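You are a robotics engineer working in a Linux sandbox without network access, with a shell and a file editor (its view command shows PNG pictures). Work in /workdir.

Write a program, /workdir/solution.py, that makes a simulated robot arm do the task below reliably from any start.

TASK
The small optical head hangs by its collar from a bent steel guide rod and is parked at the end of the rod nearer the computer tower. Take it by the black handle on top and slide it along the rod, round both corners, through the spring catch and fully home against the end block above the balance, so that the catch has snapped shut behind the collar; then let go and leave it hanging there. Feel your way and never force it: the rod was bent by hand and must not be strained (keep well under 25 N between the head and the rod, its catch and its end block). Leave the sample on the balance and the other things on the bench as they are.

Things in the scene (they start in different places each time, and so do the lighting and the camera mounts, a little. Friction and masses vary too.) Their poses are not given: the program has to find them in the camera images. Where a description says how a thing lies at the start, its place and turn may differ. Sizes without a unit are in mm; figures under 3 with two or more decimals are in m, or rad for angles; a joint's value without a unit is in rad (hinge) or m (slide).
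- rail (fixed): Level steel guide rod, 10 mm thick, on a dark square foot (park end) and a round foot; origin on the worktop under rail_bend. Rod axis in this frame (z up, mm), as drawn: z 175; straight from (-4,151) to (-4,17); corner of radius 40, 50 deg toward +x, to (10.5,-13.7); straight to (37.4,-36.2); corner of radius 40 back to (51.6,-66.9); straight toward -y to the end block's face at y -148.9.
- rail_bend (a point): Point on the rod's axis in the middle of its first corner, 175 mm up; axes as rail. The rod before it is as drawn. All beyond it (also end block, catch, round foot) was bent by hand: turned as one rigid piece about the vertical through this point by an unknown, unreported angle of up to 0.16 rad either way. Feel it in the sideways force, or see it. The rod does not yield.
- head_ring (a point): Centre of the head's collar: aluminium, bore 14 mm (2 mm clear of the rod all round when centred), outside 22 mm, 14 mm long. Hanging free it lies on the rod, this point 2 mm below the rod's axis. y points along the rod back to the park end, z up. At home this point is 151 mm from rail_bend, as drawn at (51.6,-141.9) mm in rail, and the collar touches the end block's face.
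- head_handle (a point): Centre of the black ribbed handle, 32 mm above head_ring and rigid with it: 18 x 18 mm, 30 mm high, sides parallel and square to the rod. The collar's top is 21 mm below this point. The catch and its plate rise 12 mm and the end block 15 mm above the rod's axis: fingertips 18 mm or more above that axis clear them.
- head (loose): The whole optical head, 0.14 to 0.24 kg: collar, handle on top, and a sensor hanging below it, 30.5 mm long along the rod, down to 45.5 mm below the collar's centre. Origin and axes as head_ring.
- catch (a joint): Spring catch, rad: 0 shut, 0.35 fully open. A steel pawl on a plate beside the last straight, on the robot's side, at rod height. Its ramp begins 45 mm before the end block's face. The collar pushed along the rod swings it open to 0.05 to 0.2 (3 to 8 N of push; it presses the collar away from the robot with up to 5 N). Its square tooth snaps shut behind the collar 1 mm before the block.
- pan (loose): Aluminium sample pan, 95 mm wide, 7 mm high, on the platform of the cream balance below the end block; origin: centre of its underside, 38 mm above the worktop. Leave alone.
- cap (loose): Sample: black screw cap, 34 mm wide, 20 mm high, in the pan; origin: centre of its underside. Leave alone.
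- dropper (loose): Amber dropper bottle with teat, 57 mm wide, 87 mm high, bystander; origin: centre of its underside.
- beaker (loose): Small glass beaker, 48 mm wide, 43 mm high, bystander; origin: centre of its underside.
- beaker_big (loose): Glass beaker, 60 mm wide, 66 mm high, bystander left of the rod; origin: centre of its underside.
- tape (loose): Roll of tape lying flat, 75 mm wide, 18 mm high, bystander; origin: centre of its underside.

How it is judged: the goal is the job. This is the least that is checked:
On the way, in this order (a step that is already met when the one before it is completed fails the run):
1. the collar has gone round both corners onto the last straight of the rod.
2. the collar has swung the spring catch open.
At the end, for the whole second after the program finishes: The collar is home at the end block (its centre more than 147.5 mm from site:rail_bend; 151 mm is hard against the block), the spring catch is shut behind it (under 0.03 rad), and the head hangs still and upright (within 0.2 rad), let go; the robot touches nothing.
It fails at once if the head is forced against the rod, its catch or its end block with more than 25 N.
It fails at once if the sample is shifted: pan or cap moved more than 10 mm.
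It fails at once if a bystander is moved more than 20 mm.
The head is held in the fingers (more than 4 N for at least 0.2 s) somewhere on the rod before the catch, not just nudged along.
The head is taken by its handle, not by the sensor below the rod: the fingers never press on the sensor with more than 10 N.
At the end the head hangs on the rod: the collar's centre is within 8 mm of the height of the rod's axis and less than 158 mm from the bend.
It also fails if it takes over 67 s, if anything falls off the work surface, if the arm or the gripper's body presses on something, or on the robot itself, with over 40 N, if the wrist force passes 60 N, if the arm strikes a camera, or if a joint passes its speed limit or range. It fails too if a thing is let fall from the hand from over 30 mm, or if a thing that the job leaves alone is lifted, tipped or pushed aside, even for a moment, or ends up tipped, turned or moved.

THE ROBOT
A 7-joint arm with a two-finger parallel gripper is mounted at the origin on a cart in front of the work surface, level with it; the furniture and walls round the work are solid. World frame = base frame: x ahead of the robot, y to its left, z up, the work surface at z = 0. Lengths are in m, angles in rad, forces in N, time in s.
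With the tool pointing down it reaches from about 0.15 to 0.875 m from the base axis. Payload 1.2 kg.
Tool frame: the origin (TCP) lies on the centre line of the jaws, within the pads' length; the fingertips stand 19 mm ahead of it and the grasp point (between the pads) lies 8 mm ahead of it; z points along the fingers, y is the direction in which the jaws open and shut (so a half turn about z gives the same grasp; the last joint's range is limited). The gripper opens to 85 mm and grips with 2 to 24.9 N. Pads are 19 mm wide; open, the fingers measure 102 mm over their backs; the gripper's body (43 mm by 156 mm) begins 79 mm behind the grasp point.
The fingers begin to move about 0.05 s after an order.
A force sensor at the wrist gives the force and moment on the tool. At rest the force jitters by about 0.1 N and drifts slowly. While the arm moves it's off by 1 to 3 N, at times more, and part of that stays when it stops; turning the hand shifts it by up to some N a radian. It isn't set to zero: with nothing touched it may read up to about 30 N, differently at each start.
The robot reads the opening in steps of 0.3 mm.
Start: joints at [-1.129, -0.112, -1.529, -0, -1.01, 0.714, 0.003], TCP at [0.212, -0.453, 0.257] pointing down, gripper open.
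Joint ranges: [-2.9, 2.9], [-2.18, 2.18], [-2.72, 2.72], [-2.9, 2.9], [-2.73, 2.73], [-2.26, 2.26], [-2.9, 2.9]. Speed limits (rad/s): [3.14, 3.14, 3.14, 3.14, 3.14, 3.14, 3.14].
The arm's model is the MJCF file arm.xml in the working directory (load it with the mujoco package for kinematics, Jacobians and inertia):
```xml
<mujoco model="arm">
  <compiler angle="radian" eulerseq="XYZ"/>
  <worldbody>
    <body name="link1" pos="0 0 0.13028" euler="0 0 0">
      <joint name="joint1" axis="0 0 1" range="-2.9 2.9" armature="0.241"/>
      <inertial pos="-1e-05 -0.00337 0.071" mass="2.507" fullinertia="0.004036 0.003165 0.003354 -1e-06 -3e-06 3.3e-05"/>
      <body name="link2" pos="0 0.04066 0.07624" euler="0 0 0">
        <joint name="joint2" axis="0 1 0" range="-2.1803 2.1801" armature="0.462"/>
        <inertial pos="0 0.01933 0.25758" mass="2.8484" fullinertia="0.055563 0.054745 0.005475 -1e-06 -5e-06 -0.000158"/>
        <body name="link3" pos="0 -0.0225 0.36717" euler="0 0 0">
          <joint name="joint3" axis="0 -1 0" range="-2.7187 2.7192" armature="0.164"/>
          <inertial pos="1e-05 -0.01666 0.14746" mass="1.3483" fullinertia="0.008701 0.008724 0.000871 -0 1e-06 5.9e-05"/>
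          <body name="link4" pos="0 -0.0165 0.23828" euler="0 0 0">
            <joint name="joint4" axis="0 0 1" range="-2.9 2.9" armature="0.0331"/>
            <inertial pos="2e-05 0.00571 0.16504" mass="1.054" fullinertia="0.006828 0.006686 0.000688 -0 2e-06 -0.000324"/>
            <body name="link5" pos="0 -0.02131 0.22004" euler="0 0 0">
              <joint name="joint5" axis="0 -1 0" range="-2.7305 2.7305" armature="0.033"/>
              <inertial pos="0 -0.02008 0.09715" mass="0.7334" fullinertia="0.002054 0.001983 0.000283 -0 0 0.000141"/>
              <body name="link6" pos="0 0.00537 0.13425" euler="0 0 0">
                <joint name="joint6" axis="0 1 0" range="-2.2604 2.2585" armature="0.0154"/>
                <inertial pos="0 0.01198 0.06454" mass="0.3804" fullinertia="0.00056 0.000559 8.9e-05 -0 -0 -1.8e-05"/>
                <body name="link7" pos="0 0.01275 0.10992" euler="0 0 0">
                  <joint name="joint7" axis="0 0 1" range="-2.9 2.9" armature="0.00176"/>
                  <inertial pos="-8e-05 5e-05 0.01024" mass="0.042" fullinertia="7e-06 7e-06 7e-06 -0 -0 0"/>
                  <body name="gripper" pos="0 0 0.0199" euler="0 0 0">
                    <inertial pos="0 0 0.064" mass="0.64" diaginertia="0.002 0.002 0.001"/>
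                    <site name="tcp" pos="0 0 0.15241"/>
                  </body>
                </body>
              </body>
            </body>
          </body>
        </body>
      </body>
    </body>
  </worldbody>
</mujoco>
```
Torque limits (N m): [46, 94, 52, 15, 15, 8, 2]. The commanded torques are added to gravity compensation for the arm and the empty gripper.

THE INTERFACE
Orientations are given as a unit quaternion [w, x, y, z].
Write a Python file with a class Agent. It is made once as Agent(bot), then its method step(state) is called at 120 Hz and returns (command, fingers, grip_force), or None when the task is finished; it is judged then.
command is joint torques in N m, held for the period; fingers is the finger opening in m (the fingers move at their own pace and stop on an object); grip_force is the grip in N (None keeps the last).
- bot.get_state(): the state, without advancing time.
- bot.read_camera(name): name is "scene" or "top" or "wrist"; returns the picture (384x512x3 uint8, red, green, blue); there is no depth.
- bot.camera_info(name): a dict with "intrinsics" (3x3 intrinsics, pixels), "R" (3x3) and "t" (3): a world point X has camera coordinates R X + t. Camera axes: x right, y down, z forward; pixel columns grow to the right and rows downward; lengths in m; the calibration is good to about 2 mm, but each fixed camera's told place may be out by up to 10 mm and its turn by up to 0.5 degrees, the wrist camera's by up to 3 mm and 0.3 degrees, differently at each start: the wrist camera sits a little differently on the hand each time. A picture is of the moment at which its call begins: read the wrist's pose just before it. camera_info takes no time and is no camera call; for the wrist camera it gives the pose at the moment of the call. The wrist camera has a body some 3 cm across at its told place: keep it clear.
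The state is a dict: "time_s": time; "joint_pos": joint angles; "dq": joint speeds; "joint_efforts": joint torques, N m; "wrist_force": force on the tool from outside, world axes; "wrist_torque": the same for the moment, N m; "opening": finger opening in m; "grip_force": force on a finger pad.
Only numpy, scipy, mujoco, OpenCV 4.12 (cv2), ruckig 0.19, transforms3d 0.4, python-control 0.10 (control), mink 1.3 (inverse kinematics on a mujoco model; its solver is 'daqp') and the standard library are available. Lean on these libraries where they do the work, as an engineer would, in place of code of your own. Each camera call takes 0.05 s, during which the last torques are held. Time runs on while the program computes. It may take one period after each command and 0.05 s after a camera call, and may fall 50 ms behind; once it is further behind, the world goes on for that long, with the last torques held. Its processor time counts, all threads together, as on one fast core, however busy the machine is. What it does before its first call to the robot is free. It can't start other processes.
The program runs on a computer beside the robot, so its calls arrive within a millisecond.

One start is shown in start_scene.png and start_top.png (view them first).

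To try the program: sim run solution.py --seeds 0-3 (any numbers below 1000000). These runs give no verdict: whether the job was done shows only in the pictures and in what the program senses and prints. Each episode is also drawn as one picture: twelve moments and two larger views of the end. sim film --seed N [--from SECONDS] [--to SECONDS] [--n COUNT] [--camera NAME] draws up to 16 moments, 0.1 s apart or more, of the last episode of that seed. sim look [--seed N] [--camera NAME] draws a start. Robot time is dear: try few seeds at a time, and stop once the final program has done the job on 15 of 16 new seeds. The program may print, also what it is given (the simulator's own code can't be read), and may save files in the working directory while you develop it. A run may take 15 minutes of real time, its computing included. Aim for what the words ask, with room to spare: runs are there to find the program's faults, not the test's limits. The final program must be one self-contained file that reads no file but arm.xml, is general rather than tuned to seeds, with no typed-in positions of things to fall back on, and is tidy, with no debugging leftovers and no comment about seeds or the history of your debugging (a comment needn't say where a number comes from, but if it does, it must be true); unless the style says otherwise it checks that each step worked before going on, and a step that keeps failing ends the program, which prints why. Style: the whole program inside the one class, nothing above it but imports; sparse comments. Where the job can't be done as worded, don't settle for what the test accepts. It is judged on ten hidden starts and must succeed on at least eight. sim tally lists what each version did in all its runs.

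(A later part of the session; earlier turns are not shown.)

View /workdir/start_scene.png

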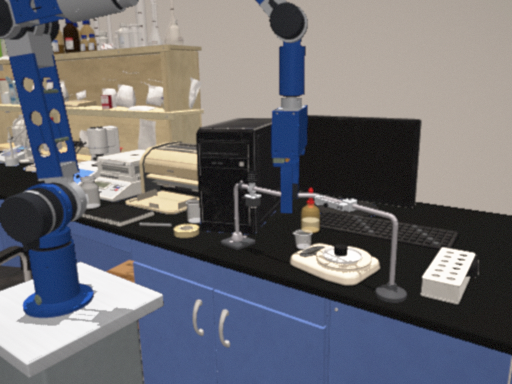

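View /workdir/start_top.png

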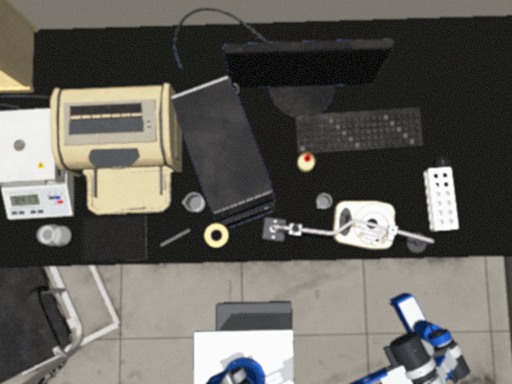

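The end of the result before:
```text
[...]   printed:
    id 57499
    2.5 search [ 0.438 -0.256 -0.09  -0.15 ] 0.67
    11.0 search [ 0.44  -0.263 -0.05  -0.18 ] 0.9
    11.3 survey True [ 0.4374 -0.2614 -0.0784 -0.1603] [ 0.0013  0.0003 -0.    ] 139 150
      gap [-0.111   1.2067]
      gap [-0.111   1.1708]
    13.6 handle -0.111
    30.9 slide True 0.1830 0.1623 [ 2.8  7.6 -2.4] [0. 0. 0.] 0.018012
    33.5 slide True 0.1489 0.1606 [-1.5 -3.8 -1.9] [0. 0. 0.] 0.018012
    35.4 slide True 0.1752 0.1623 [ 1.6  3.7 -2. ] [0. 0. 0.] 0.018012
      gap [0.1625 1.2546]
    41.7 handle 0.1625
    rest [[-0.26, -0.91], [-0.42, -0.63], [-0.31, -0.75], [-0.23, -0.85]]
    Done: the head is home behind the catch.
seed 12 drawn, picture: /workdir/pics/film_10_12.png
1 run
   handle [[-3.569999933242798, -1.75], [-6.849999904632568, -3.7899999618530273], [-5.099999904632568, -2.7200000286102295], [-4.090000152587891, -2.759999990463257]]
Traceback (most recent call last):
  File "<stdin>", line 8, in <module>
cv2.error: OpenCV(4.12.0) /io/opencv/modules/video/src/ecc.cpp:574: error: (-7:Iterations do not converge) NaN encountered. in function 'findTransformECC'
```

```bash
cd /workdir; python - <<'E'
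exec(open('dev/off.py').read())
a=Agent(B())
L,V,rail,me=pickle.load(open('dev/log_57499.pkl','rb'))
for nm,st,z,r in(('handle',.1625,.22,.012),('block',.184,.19,.009)):
    p,al,c=a.rod(rail,st);p[2]=z;g=np.arange(-r,r,2e-4)
    G=[a.sample({**v,'image':v['image'].astype('f4'),'centre':v['centre']+v['R'].T@me},p+g[:,None,None]*al+g[None,:,None]*c).mean(2) for v in V[-5:]]
    print(nm,np.array([cv2.findTransformECC(G[0],x,np.eye(2,3,dtype='f4'),cv2.MOTION_TRANSLATION)[1][:,2]*.2 for x in G[1:]]).ravel())
E
cat solution.py; sim run solution.py --seeds 100-103
```

```text
handle [-0.037  0.114 -0.222  0.273 -0.149  0.267 -0.122  0.223]
block [-0.08  -0.023 -0.074  0.028  0.024  0.003  0.008  0.011]
import cv2
import mujoco
import numpy as np
from scipy.ndimage import uniform_filter1d
from scipy.optimize import least_squares
from scipy.spatial.transform import Rotation


class Agent:
    """Finds the rod by sight, then slides the head home on a compliant arm.

    A rail is (x, y, yaw, hand-bent angle). A station is a distance along the rod
    from rail_bend, positive toward home. A pose is (x, y, z, yaw, lean) of the TCP.
    """

    DT = 1 / 120
    KP = np.array([600, 1400, 900, 110, 140, 55, 8.0])
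    KD = np.array([22, 45, 24, 3.2, 3.6, 1.4, 0.1])
    FRICTION = np.array([0.6, 2.0, 2.1, 0.18, 0.25, 0.15, 0.04])
    VISCOUS = np.array([0.2, 0.2, 0.2, 0.2, 0.2, 0.2, 0.15])
    TORQUE_LIMIT = np.array([46, 94, 52, 15, 15, 8, 2.0])
    BACKLASH = 0.006

    ROD_Z = 0.175
    ROD_RADIUS = 0.005
    CLEARANCE = 0.002
    PARK_END = -0.151
    HOME = 0.1625
    HANDLE_WIDTH = 0.018
    HANDLE_TOP = 0.220
    GRASP_Z = 0.216
    HOVER_Z = 0.265
    VIEW_Z = 0.300
    LEAN = 0.15  # about the rod, to keep the wrist camera away from the tower
    OPEN = 0.085
    AJAR = 0.042
    GRIP = 24.0
    FORCE_LIMIT = 17.0

    class Failure(Exception):
        pass

    def __init__(self, bot):
        cv2.setNumThreads(1)
        self.model = mujoco.MjModel.from_xml_path("arm.xml")
        self.data = mujoco.MjData(self.model)
        self.drawing = self.draw_rod()
        self.bot = bot
        self.state = bot.get_state()
        self.q_ref = np.array(self.state["joint_pos"])
        self.posture = self.q_ref.copy()
        self.dq_ref = np.zeros(7)
        self.play = np.zeros(7)
        self.trim = np.zeros(6)
        self.tcp, self.rot, _ = self.kinematics(self.q_ref)
        self.pose = np.r_[self.tcp, np.arctan2(-self.rot[1, 0], -self.rot[0, 0]), 0.0]
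        self.raw_force = np.array(self.state["wrist_force"])
        self.bias = self.raw_force.copy()
        self.fingers, self.grip = self.OPEN, self.GRIP
        self.rail = self.mount_error = self.station = self.collar_in_tool = None
        self.seat_force = 8.0
        self.shift = np.zeros(3)
        self.holding = False
        self.script = self.run()

    def step(self, state):
        self.sense(state)
        try:
            next(self.script)
        except StopIteration:
            return None
        return self.servo(), self.fingers, self.grip

    # ---- the job

    def run(self):
        try:
            yield from self.wait(0.3)
            yield from self.attempt(self.spot_rail, "the top camera does not show the rod")
            yield from self.move(np.r_[self.pose[:2], self.VIEW_Z, self.pose[3:]])
            yield from self.attempt(self.survey_rail, "the wrist views do not fit the rod", 2)
            yield from self.attempt(self.take_handle, "the handle could not be found and gripped")
            yield from self.attempt(self.latch, "the collar does not latch at the end block")
            yield from self.attempt(self.let_go, "the fingers do not open", 2)
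            yield from self.attempt(self.inspect, "the released head is not seen at home", 2)
            print("Done: the head is home behind the catch.")
        except self.Failure as why:
            print(f"Stopped: {why}.")
            if self.holding:
                yield from self.let_go()

    def attempt(self, action, complaint, tries=3):
        for _ in range(tries):
            if (yield from action()):
                return
        raise self.Failure(complaint)

    def take_handle(self):
        self.station = yield from self.find_handle(self.PARK_END, self.PARK_END / 3)
        if self.station is None:
            return False
        # The jaws close along the rod, so that the push does not rely on friction.
        self.fingers = self.AJAR
        hover = self.pose_at(self.station, self.HOVER_Z)
        yield from self.move(hover)
        yield from self.tare()
        if (yield from self.move(self.pose_at(self.station, self.GRASP_Z), 0.04, guard=7.0)):
            yield from self.tare()
            self.holding = True
            self.fingers, self.grip = 0.0, 6.0
            yield from self.wait(0.7)
            self.grip = self.GRIP
            yield from self.wait(0.4)
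            self.holding = (abs(self.state["opening"] - self.HANDLE_WIDTH) < 0.003
                            and self.state["grip_force"] > self.GRIP / 2)
            self.collar_in_tool = self.rot.T @ [0, 0, self.ROD_Z - self.CLEARANCE - self.tcp[2]]
        if not self.holding:
            self.fingers = self.AJAR
            yield from self.wait(0.6)
            yield from self.move(hover, 0.06)
        return self.holding

    def latch(self):
        yield from self.move(self.carry_pose())
        yield from self.slide(self.HOME + 0.045, self.seat_force)
        seated = self.reached()
        if abs(seated - self.HOME) < 0.005:
            # A shut catch holds the collar against a light pull.
            held = yield from self.slide(seated - 0.02, 4.0)
            if held and seated - self.reached() < 0.004:
                yield from self.slide(self.HOME + 0.045, 4.0)
                if seated - self.reached() < 0.0015:
                    return True
        self.seat_force += 2.5
        return False

    def slide(self, goal, push):
        """Leads the collar toward a station; True if stopped by a resistance of `push`."""
        way = np.sign(goal - self.station)
        speed = 0.0
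        while way * (goal - self.station) > 0:
            _, along, across = self.rod(self.rail, self.reached())
            force = self.force()
            resistance = -way * force @ along
            if resistance > push:
                return True
            if np.linalg.norm(force) > self.FORCE_LIMIT:
                raise self.Failure("the head binds on the rod")
            if self.state["time_s"] > 60:
                raise self.Failure("time has run out")
            for axis, slack, rate in ((across, 2.0, 0.002), (np.array([0, 0, 1]), 3.0, 0.001)):
                load = force @ axis
                self.shift += axis * (load - np.clip(load, -slack, slack)) * rate * self.DT
            cruise = np.interp(self.station - self.HOME, [-0.05, -0.03], [0.028, 0.014])
            speed = min(cruise, speed + 0.08 * self.DT)
            self.station += way * speed * self.DT
            self.pose = self.carry_pose()
            yield
        return False

    def let_go(self):
        slack = self.pose.copy()
        slack[:2] = self.collar()[:2]
        slack[2] = self.GRASP_Z + self.shift[2]
        yield from self.move(slack, 0.015)
        yield from self.wait(0.3)
        self.grip = 4.0
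        yield from self.wait(0.3)
        self.fingers = self.AJAR
        yield from self.wait(0.8)
        self.holding = False
        if self.state["opening"] < self.HANDLE_WIDTH + 0.01:
            return False
        yield from self.move(np.r_[slack[:2], self.HOVER_Z, slack[3:]], 0.05)
        return True

    def inspect(self):
        yield from self.wait(2.0)
        station = yield from self.find_handle(self.HOME - 0.03, self.HOME + 0.03)
        return station is not None and abs(station - self.HOME) < 0.004

    # ---- the rod's geometry

    def draw_rod(self):
        turn, radius, diagonal = np.radians(50), 0.040, 0.0351
        arc = turn * radius
        stations = np.arange(-2000, 3000) * 1e-4
        knots = np.cumsum([-arc / 2, arc, diagonal, arc])
        heading = np.interp(stations, knots, [0, turn, turn, 0])
        points = np.cumsum(-1j * np.exp(1j * heading)) * 1e-4
        return stations, points - np.interp(0, stations, points), uniform_filter1d(heading, 121)

    def heading(self, rail, station):
        stations, _, heading = self.drawing
        bent = np.interp(station, [-0.007, 0.007], [0, rail[3]])
        return rail[2] + bent + np.interp(station, stations, heading)

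    def rod(self, rail, station):
        """Point on the axis, unit vector toward home and unit vector away from the robot."""
        stations, points, _ = self.drawing
        turn = np.exp(1j * (rail[2] + rail[3] * (station > 0)))
        point = rail[0] + 1j * rail[1] + turn * np.interp(station, stations, points)
        across = np.exp(1j * self.heading(rail, station))
        return [np.stack([c.real, c.imag, np.full(c.shape, z)], -1)
                for c, z in ((point, self.ROD_Z), (-1j * across, 0), (across, 0))]

    def pose_at(self, station, z):
        point = self.rod(self.rail, station)[0]
        return np.r_[point[:2], z, self.heading(self.rail, station), self.LEAN]

    def carry_pose(self):
        return self.pose_at(self.station, self.GRASP_Z + self.CLEARANCE) + np.r_[self.shift, 0, 0]

    def collar(self):
        return self.tcp + self.rot @ self.collar_in_tool

    def reached(self):
        point, along, _ = self.rod(self.rail, self.station)
        return self.station + (self.collar() - point) @ along

    # ---- vision

    def look(self, name):
        yield from self.wait(0.35)
        info = self.bot.camera_info(name)
        image = self.bot.read_camera(name).astype(np.float32)
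        self.sense(self.bot.get_state())
        rot = np.array(info["R"])
        return {"image": image, "K": np.array(info["intrinsics"]), "R": rot,
                "centre": -rot.T @ info["t"]}

    @staticmethod
    def sample(view, points):
        pixels = (points - view["centre"]) @ (view["K"] @ view["R"]).T
        pixels = (pixels[..., :2] / pixels[..., 2:]).astype(np.float32)
        return cv2.remap(view["image"], pixels, None, cv2.INTER_LINEAR)

    def search_rail(self, view, low, high, cell, yaws, evidence, parts):
        """Exhaustive match of the rod's two rigid pieces on a plan view at rod height."""
        margin = int((np.abs(np.concatenate(parts)).max() + 0.02) / cell)
        rows, columns = np.rint(np.subtract(high, low) / cell).astype(int)
        corner = np.r_[np.subtract(low, margin * cell), self.ROD_Z] - view["centre"]
        homography = view["K"] @ view["R"] @ np.column_stack([(0, cell, 0), (cell, 0, 0), corner])
        plan = cv2.warpPerspective(cv2.cvtColor(view["image"], cv2.COLOR_RGB2GRAY), homography,
                                   (columns + 2 * margin, rows + 2 * margin),
                                   flags=cv2.INTER_LINEAR | cv2.WARP_INVERSE_MAP)

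        def shifted(point):
            i, j = margin + np.rint(point[:2] / cell).astype(int)
            return plan[i:i + rows, j:j + columns]

        scores = []
        for yaw in yaws:
            scores.append([])
            for stations in parts:
                points, _, normals = self.rod([0, 0, yaw, 0], stations)
                total = np.zeros((rows, columns), np.float32)
                for count, (point, normal) in enumerate(zip(points, normals)):
                    total += evidence(shifted, point, normal)
                    if count % 12 == 0:
                        yield
                scores[-1].append(total / len(stations))
        best, rail = 0.0, None
        for yaw, (before, _) in zip(yaws, scores):
            for yaw_beyond, (_, beyond) in zip(yaws, scores):
                if abs(yaw_beyond - yaw) < 0.19:
                    _, score, _, (j, i) = cv2.minMaxLoc(before * beyond)
                    if score > best:
                        best = score
                        rail = np.array([low[0] + i * cell, low[1] + j * cell, yaw, yaw_beyond - yaw])
            yield
        return rail, np.sqrt(best)

    def spot_rail(self):
        def bright_line(at, point, normal):
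            flanks = np.maximum(at(point + 0.012 * normal), at(point - 0.012 * normal))
            return np.clip(at(point) - 0.75 * flanks - 30, 0, 100) / 100

        view = yield from self.look("top")
        # The corners hardly show against the balance, so match the whole rod, post to post.
        parts = np.linspace(-0.17, -0.005, 24), np.linspace(0.005, 0.29, 36)
        self.rail, score = yield from self.search_rail(
            view, (0.15, -0.7), (0.875, 0.7), 0.003, np.arange(-0.48, 0.49, 0.03), bright_line, parts)
        return score > 0.3

    def survey_rail(self):
        def two_edges(at, point, normal):
            steps = [cv2.absdiff(at(point + 0.003 * n), at(point + 0.007 * n))
                     for n in (normal, -normal)]
            return np.minimum(np.minimum(*steps), 30) / 30

        views = []
        for turn, station in ((-1.3, 0.0), (1.3, 0.05), (0.0, 0.02)):
            point = self.rod(self.rail, station)[0]
            yield from self.move(np.r_[point[:2], self.VIEW_Z, self.rail[2] + turn, 0.0])
            views.append((yield from self.look("wrist")))
        parts = np.linspace(-0.09, -0.003, 20), np.linspace(0.003, 0.15, 32)
        rail, score = yield from self.search_rail(
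            views[-1], self.rail[:2] - 0.08, self.rail[:2] + 0.08, 0.001,
            self.rail[2] + np.arange(-0.26, 0.27, 0.02), two_edges, parts)
        if score < 0.4:
            return False
        fit = np.r_[rail, np.zeros(3)]
        for reach in (0.009, 0.004, 0.002):
            marks = []
            for view in views:
                marks.append(self.mark_rod(view, fit, reach))
                yield
            result = least_squares(self.misfit, fit, args=(views, marks), loss="cauchy",
                                   f_scale=reach / 5, x_scale="jac", max_nfev=10)
            fit = result.x
            yield from self.wait(0.1)
        if np.sum(np.abs(result.fun) < 0.001) < 70:
            return False
        self.rail, self.mount_error = fit[:4], fit[4:]
        return True

    def apparent_rod(self, view, fit, stations):
        """The rod as it appears at rod height to a camera that is out of place by fit[4:]."""
        points, _, normals = self.rod(fit[:4], stations)
        rays = points - view["centre"] - view["R"].T @ fit[4:]
        return view["centre"] + rays * (self.ROD_Z - view["centre"][2]) / rays[:, 2:], normals

    def mark_rod(self, view, fit, reach):
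        """Midpoints between the rod's two edges, within `reach` of the fit."""
        cell = 0.0002
        stations = np.arange(-0.09, 0.155, 0.005)
        points, normals = self.apparent_rod(view, fit, stations)
        offsets = np.arange(-100, 101) * cell
        profiles = self.sample(view, points[:, None] + offsets[:, None] * normals[:, None])
        edges = np.linalg.norm(np.gradient(cv2.GaussianBlur(profiles, (9, 1), 2), axis=1), axis=2)
        rays = points - view["centre"]
        slant = np.hypot(1, np.sum(rays * normals, axis=1) / rays[:, 2])
        half = np.rint(self.ROD_RADIUS * slant / cell).astype(int)[:, None]
        middles = np.flatnonzero(np.abs(offsets) <= reach)
        pairs = np.sqrt(np.take_along_axis(edges, middles - half, 1)
                        * np.take_along_axis(edges, middles + half, 1))
        found = points + offsets[middles[pairs.argmax(1)], None] * normals
        clear = pairs.max(1) > 4
        return stations[clear], found[clear]

    def misfit(self, fit, views, marks):
        errors = [0.2 * fit[4:]]
        for view, (stations, found) in zip(views, marks):
            points, normals = self.apparent_rod(view, fit, stations)
            errors.append(np.sum((found - points) * normals, axis=1))
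        return np.concatenate(errors)

    def find_handle(self, first, last):
        guess = (first + last) / 2
        for _ in range(3):
            yield from self.camera_over(guess)
            view = yield from self.look("wrist")
            view["centre"] += view["R"].T @ self.mount_error
            seen, contrast = self.darkest_gap(view, first, last)
            if contrast < 0.35:
                return None
            if abs(seen - guess) < 0.006:
                return seen
            guess = seen
        return None

    def darkest_gap(self, view, first, last):
        """From straight above, the handle is a dark gap of its own width in the bright rod."""
        cell, flank = 0.0005, 12
        width = round(self.HANDLE_WIDTH / cell) + 2 * flank
        stations = np.arange(first - width * cell / 2, last + width * cell / 2, cell)
        points, _, normals = self.rod(self.rail, stations)
        points[:, 2] = self.HANDLE_TOP
        strip = points[:, None] + np.linspace(-0.002, 0.002, 7)[:, None] * normals[:, None]
        profile = np.log1p(self.sample(view, strip).mean(axis=(1, 2)))
        windows = np.lib.stride_tricks.sliding_window_view(profile, width)
        rise = np.maximum(windows - windows[:, flank:-flank].mean(axis=1, keepdims=True), 0)
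        contrast = np.sqrt(rise[:, :flank].max(axis=1) * rise[:, -flank:].max(axis=1))
        return stations[contrast.argmax() + width // 2], contrast.max()

    def camera_over(self, station):
        info = self.bot.camera_info("wrist")
        mount = self.rot.T @ (-np.array(info["R"]).T @ info["t"] - self.tcp)
        pose = self.pose_at(station, self.HOVER_Z)
        pose[:2] -= (self.orientation(pose) @ mount)[:2]
        yield from self.move(pose)

    # ---- motion

    def wait(self, seconds):
        for _ in range(round(seconds / self.DT)):
            yield

    def tare(self):
        yield from self.wait(0.4)
        readings = []
        for _ in self.wait(0.2):
            readings.append(self.raw_force)
            yield
        self.bias = np.mean(readings, axis=0)

    def force(self):
        return self.raw_force - self.bias

    def move(self, goal, speed=0.18, guard=np.inf):
        """Minimum-jerk move; False if a force over `guard` cut it short."""
        start, span = self.pose, goal - self.pose
        distance = np.linalg.norm(span[:3])
        seconds = max(0.4, distance / speed, 3 * np.sqrt(distance), abs(span[3]) / 1.1)
        for u in np.linspace(0, 1, round(seconds / self.DT)):
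            if np.linalg.norm(self.force()) > guard:
                return False
            self.pose = start + span * u ** 3 * (10 - 15 * u + 6 * u * u)
            yield
        return True

    @staticmethod
    def orientation(pose):
        return Rotation.from_euler("ZY", [pose[3], np.pi - pose[4]]).as_matrix()

    def kinematics(self, q):
        self.data.qpos[:] = q
        mujoco.mj_fwdPosition(self.model, self.data)
        jacobian = np.zeros((6, 7))
        mujoco.mj_jacSite(self.model, self.data, jacobian[:3], jacobian[3:], 0)
        return self.data.site_xpos[0].copy(), self.data.site_xmat[0].reshape(3, 3).copy(), jacobian

    def sense(self, state):
        # The gears have play, and dq follows the motors while joint_pos follows the links.
        # Servoing on the estimated motor angle keeps the arm from rattling across the gap.
        dt = state["time_s"] - self.state["time_s"]
        slip = state["joint_pos"] - self.state["joint_pos"] - dt * (state["dq"] + self.state["dq"]) / 2
        self.play = np.clip((self.play + slip) * np.exp(-dt / 0.5), -self.BACKLASH, self.BACKLASH)
        self.raw_force = self.raw_force + 0.25 * (state["wrist_force"] - self.raw_force)
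        self.tcp, self.rot, _ = self.kinematics(state["joint_pos"])
        self.state = state

    def servo(self):
        tcp, rot, jacobian = self.kinematics(self.q_ref)
        inverse = np.linalg.pinv(jacobian)
        twist = np.r_[self.pose[:3] - tcp,
                      Rotation.from_matrix(self.orientation(self.pose) @ rot.T).as_rotvec()]
        settle = np.array([0, 1, 1, 2, 1, 1, 0]) * (self.posture - self.q_ref)
        gain = np.interp(self.state["time_s"], [0, 0.5], [0, 0.5 / self.DT])
        dq = gain * inverse @ twist + settle - inverse @ (jacobian @ settle)
        dq /= max(1.0, np.abs(dq).max() / 2.6)
        inertial = np.zeros(7)
        mujoco.mj_mulM(self.model, self.data, inertial, np.clip((dq - self.dq_ref) / self.DT, -5, 5))

        error = self.q_ref - self.state["joint_pos"]
        # While the head is held only the height is integrated, so that the rod can lead.
        axes = np.eye(6)[2] if self.holding else np.ones(6)
        self.trim += self.DT * (2.5 * axes * (jacobian @ error) - (1 - axes) * self.trim)
        bound = np.repeat([0.005, 0.03], 3)
        self.trim = np.clip(self.trim, -bound, bound)
        torque = (self.KP * (error + self.play + inverse @ self.trim)
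                  + self.KD * (dq - self.state["dq"])
                  + self.FRICTION * np.tanh(dq / 0.005) + self.VISCOUS * dq + inertial)
        self.q_ref, self.dq_ref = self.q_ref + dq * self.DT, dq
        return np.clip(torque, -self.TORQUE_LIMIT, self.TORQUE_LIMIT)
seed 100: ran (44.51 s, 0.26 s of it while the program computed)
  peaks (forces smoothed over 0.04 s; joint_speed as a share of its limit): {'wrist_N': 8.48, 'joint_speed': 0.66}
  printed:
    Done: the head is home behind the catch.
seed 101: ran (43.72 s)
  peaks (forces smoothed over 0.04 s; joint_speed as a share of its limit): {'wrist_N': 8.05, 'joint_speed': 0.67}
  printed:
    Done: the head is home behind the catch.
seed 102: ran (43.91 s)
  peaks (forces smoothed over 0.04 s; joint_speed as a share of its limit): {'wrist_N': 8.71, 'joint_speed': 0.66}
  printed:
    Done: the head is home behind the catch.
seed 103: ran (42.64 s, 0.33 s of it while the program computed)
  peaks (forces smoothed over 0.04 s; joint_speed as a share of its limit): {'wrist_N': 7.86, 'joint_speed': 0.67}
  printed:
    Done: the head is home behind the catch.
seed 100 drawn, picture: /workdir/pics/film_14_100.png
seed 101 drawn, picture: /workdir/pics/film_14_101.png
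seed 102 drawn, picture: /workdir/pics/film_14_102.png
seed 103 drawn, picture: /workdir/pics/film_14_103.png
4 run
```

```bash
cd /workdir; for r in 104-107 108-111 112-115; do sim run solution.py --seeds $r > dev/o.txt; grep -v -e printed: -e drawn dev/o.txt; [ $(grep -c Done: dev/o.txt) = 4 ] || break; done; sim tally
python - <<'E'
import cv2,glob,numpy as np
F=sorted(glob.glob('pics/film_*_1??.png'),key=lambda f:f[-7:])
I=[cv2.imread(f)[740:1000,80:530] for f in F];I+=[I[0]*0]*(16-len(I))
cv2.imwrite('pics/m.png',np.vstack([np.hstack(I[i:i+4]) for i in range(0,16,4)]))
E
```

View /workdir/pics/m.png

```text
seed 104: ran (43.32 s, 0.05 s of it while the program computed)
  peaks (forces smoothed over 0.04 s; joint_speed as a share of its limit): {'wrist_N': 8.17, 'joint_speed': 0.66}
    Done: the head is home behind the catch.
seed 105: ran (42.82 s)
  peaks (forces smoothed over 0.04 s; joint_speed as a share of its limit): {'wrist_N': 8.44, 'joint_speed': 0.66}
    Done: the head is home behind the catch.
seed 106: ran (43.23 s)
  peaks (forces smoothed over 0.04 s; joint_speed as a share of its limit): {'wrist_N': 8.25, 'joint_speed': 0.66}
    Done: the head is home behind the catch.
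seed 107: ran (43.43 s)
  peaks (forces smoothed over 0.04 s; joint_speed as a share of its limit): {'wrist_N': 8.29, 'joint_speed': 0.66}
    Done: the head is home behind the catch.
4 run
seed 108: ran (45.87 s)
  peaks (forces smoothed over 0.04 s; joint_speed as a share of its limit): {'wrist_N': 8.17, 'joint_speed': 0.67}
    Stopped: the released head is not seen at home.
seed 109: ran (42.13 s)
  peaks (forces smoothed over 0.04 s; joint_speed as a share of its limit): {'wrist_N': 8.37, 'joint_speed': 0.66}
    Done: the head is home behind the catch.
seed 110: ran (15.02 s)
  peaks (forces smoothed over 0.04 s; joint_speed as a share of its limit): {'wrist_N': 1.03, 'joint_speed': 0.66}
    Stopped: the handle could not be found and gripped.
seed 111: ran (41.78 s)
  peaks (forces smoothed over 0.04 s; joint_speed as a share of its limit): {'wrist_N': 8.04, 'joint_speed': 0.66}
    Done: the head is home behind the catch.
4 run
version 1, dev/p0.py: 1 runs, on seeds 1; peak wrist force 1 N, highest fall 0 mm, largest shift of a thing to be left alone 0 mm
version 2, dev/p1.py: 1 runs, on seeds 1; peak wrist force 2 N, highest fall 0 mm, largest shift of a thing to be left alone 0 mm
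version 3, dev/logged.py: 1 runs, on seeds 1; peak wrist force 13 N, highest fall 0 mm, largest shift of a thing to be left alone 0 mm
version 4, dev/logged.py: 3 runs, on seeds 2-4; peak wrist force 1 N, highest fall 0 mm, largest shift of a thing to be left alone 0 mm
version 5, dev/logged.py: 2 runs, on seeds 3,8; peak wrist force 8 N, highest fall 0 mm, largest shift of a thing to be left alone 0 mm
version 6, dev/logged.py: 1 runs, on seeds 12; peak wrist force 8 N, highest fall 0 mm, largest shift of a thing to be left alone 0 mm
version 7, dev/logged.py: 1 runs, on seeds 12; peak wrist force 8 N, highest fall 0 mm, largest shift of a thing to be left alone 0 mm
version 8, solution.py as it stands: 12 runs, on seeds 100-111; peak wrist force 9 N, highest fall 0 mm, largest shift of a thing to be left alone 0 mm
```

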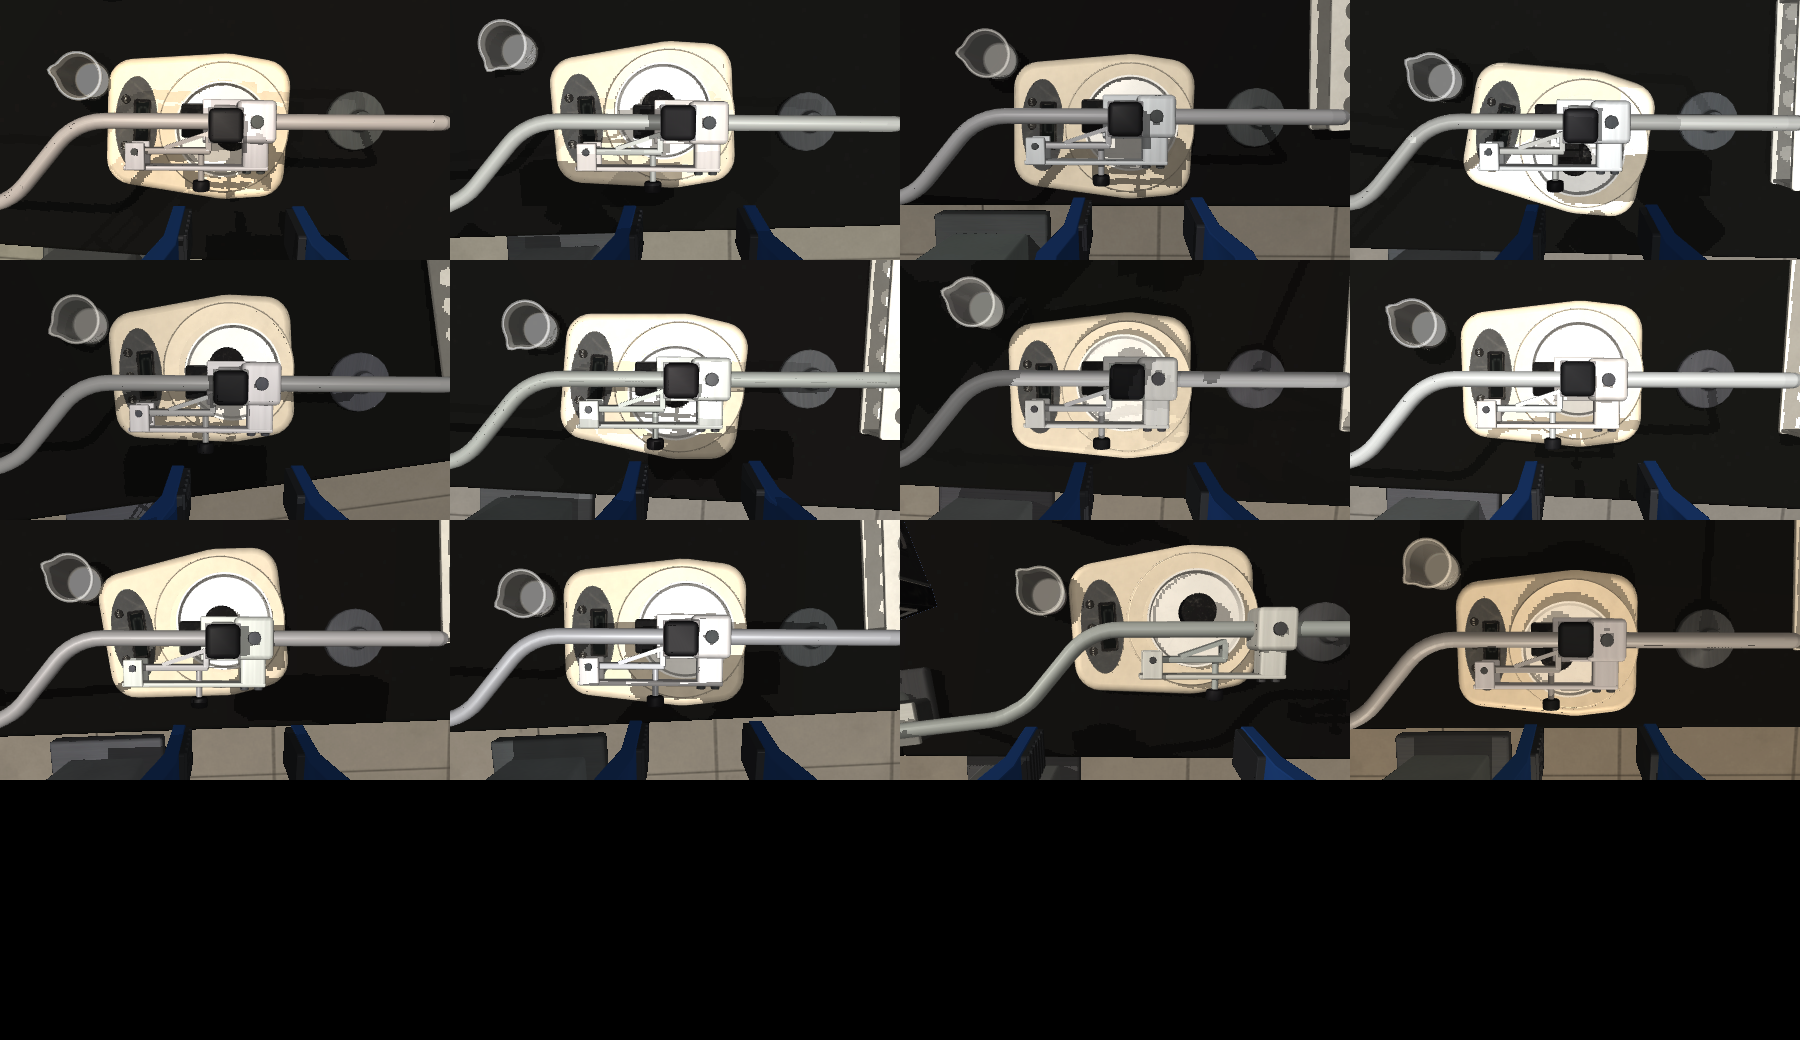

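```bash
cd /workdir; sim run dev/logged.py --seeds 108; sim run dev/logged.py --seeds 110; python - <<'E'
exec(open('dev/off.py').read())
import os
a=Agent(B());rows=[]
for f in sorted(glob.glob('dev/log_*'),key=os.path.getmtime)[-2:]:
    L,V,rail,me=pickle.load(open(f,'rb'));I=[]
    for v in V[:5]+V[-1:]:
        p=(a.rod(rail,np.linspace(-.17,.29,24))[0]-v['centre'])@(v['K']@v['R']).T;p=p[:,:2]/p[:,2:]
        im=v['image'][...,::-1].copy()
        for u in p:cv2.circle(im,tuple(np.rint(u).astype(int)),1,(0,0,255),-1)
        I.append(im)
    rows+=[np.hstack(I[:3]),np.hstack(I[3:])]
cv2.imwrite('pics/m.png',np.vstack(rows))
E
```

View /workdir/pics/m.png

```text
seed 108: ran (49.13 s, 0.06 s of it while the program computed)
  peaks (forces smoothed over 0.04 s; joint_speed as a share of its limit): {'wrist_N': 8.17, 'joint_speed': 0.67}
  printed:
    id 145997
    2.4 search [ 0.432 -0.247  0.06  -0.12 ] 0.63
    10.8 search [ 0.427 -0.233  0.06  -0.1  ] 0.95
    11.1 survey True [ 0.4286 -0.2365  0.0396 -0.0818] [ 0.0011 -0.0014 -0.0038] 135 144
      gap [-0.1105  0.8565]
      gap [-0.1125  0.9248]
    13.4 handle -0.1125
    30.9 slide True 0.1843 0.1625 [ 1.3  8.  -1.5] [0. 0. 0.] 0.018012
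    33.5 slide True 0.1492 0.1609 [-0.6 -4.  -1.9] [0. 0. 0.] 0.018012
    35.5 slide True 0.1752 0.1625 [ 0.5  4.  -1.6] [0. 0. 0.] 0.018012
      gap [0.168  0.6297]
    41.8 handle 0.168
    rest [[1.98, -3.18], [1.97, -3.26], [2.08, -3.23], [2.13, -3.34]]
      gap [0.168  0.5753]
    46.2 handle 0.168
    rest [[2.15, -3.49], [2.2, -3.49], [2.2, -3.47], [2.15, -3.49]]
    Stopped: the released head is not seen at home.
seed 108 drawn, picture: /workdir/pics/film_23_108.png
1 run
seed 110: ran (15.02 s)
  peaks (forces smoothed over 0.04 s; joint_speed as a share of its limit): {'wrist_N': 1.03, 'joint_speed': 0.66}
  printed:
    id 107632
    2.4 search [ 0.45  -0.352  0.06  -0.09 ] 0.55
    10.6 search [ 0.483 -0.368 -0.18   0.   ] 0.62
    11.0 survey True [ 0.5125 -0.4125  0.0058 -0.0218] [ 0.0103  0.0016 -0.2652] 101 119
      gap [-0.151   0.2794]
    12.1 handle None
      gap [-0.151   0.2694]
    12.9 handle None
      gap [-0.151   0.2897]
    13.7 handle None
    Stopped: the handle could not be found and gripped.
seed 110 drawn, picture: /workdir/pics/film_24_110.png
1 run
```

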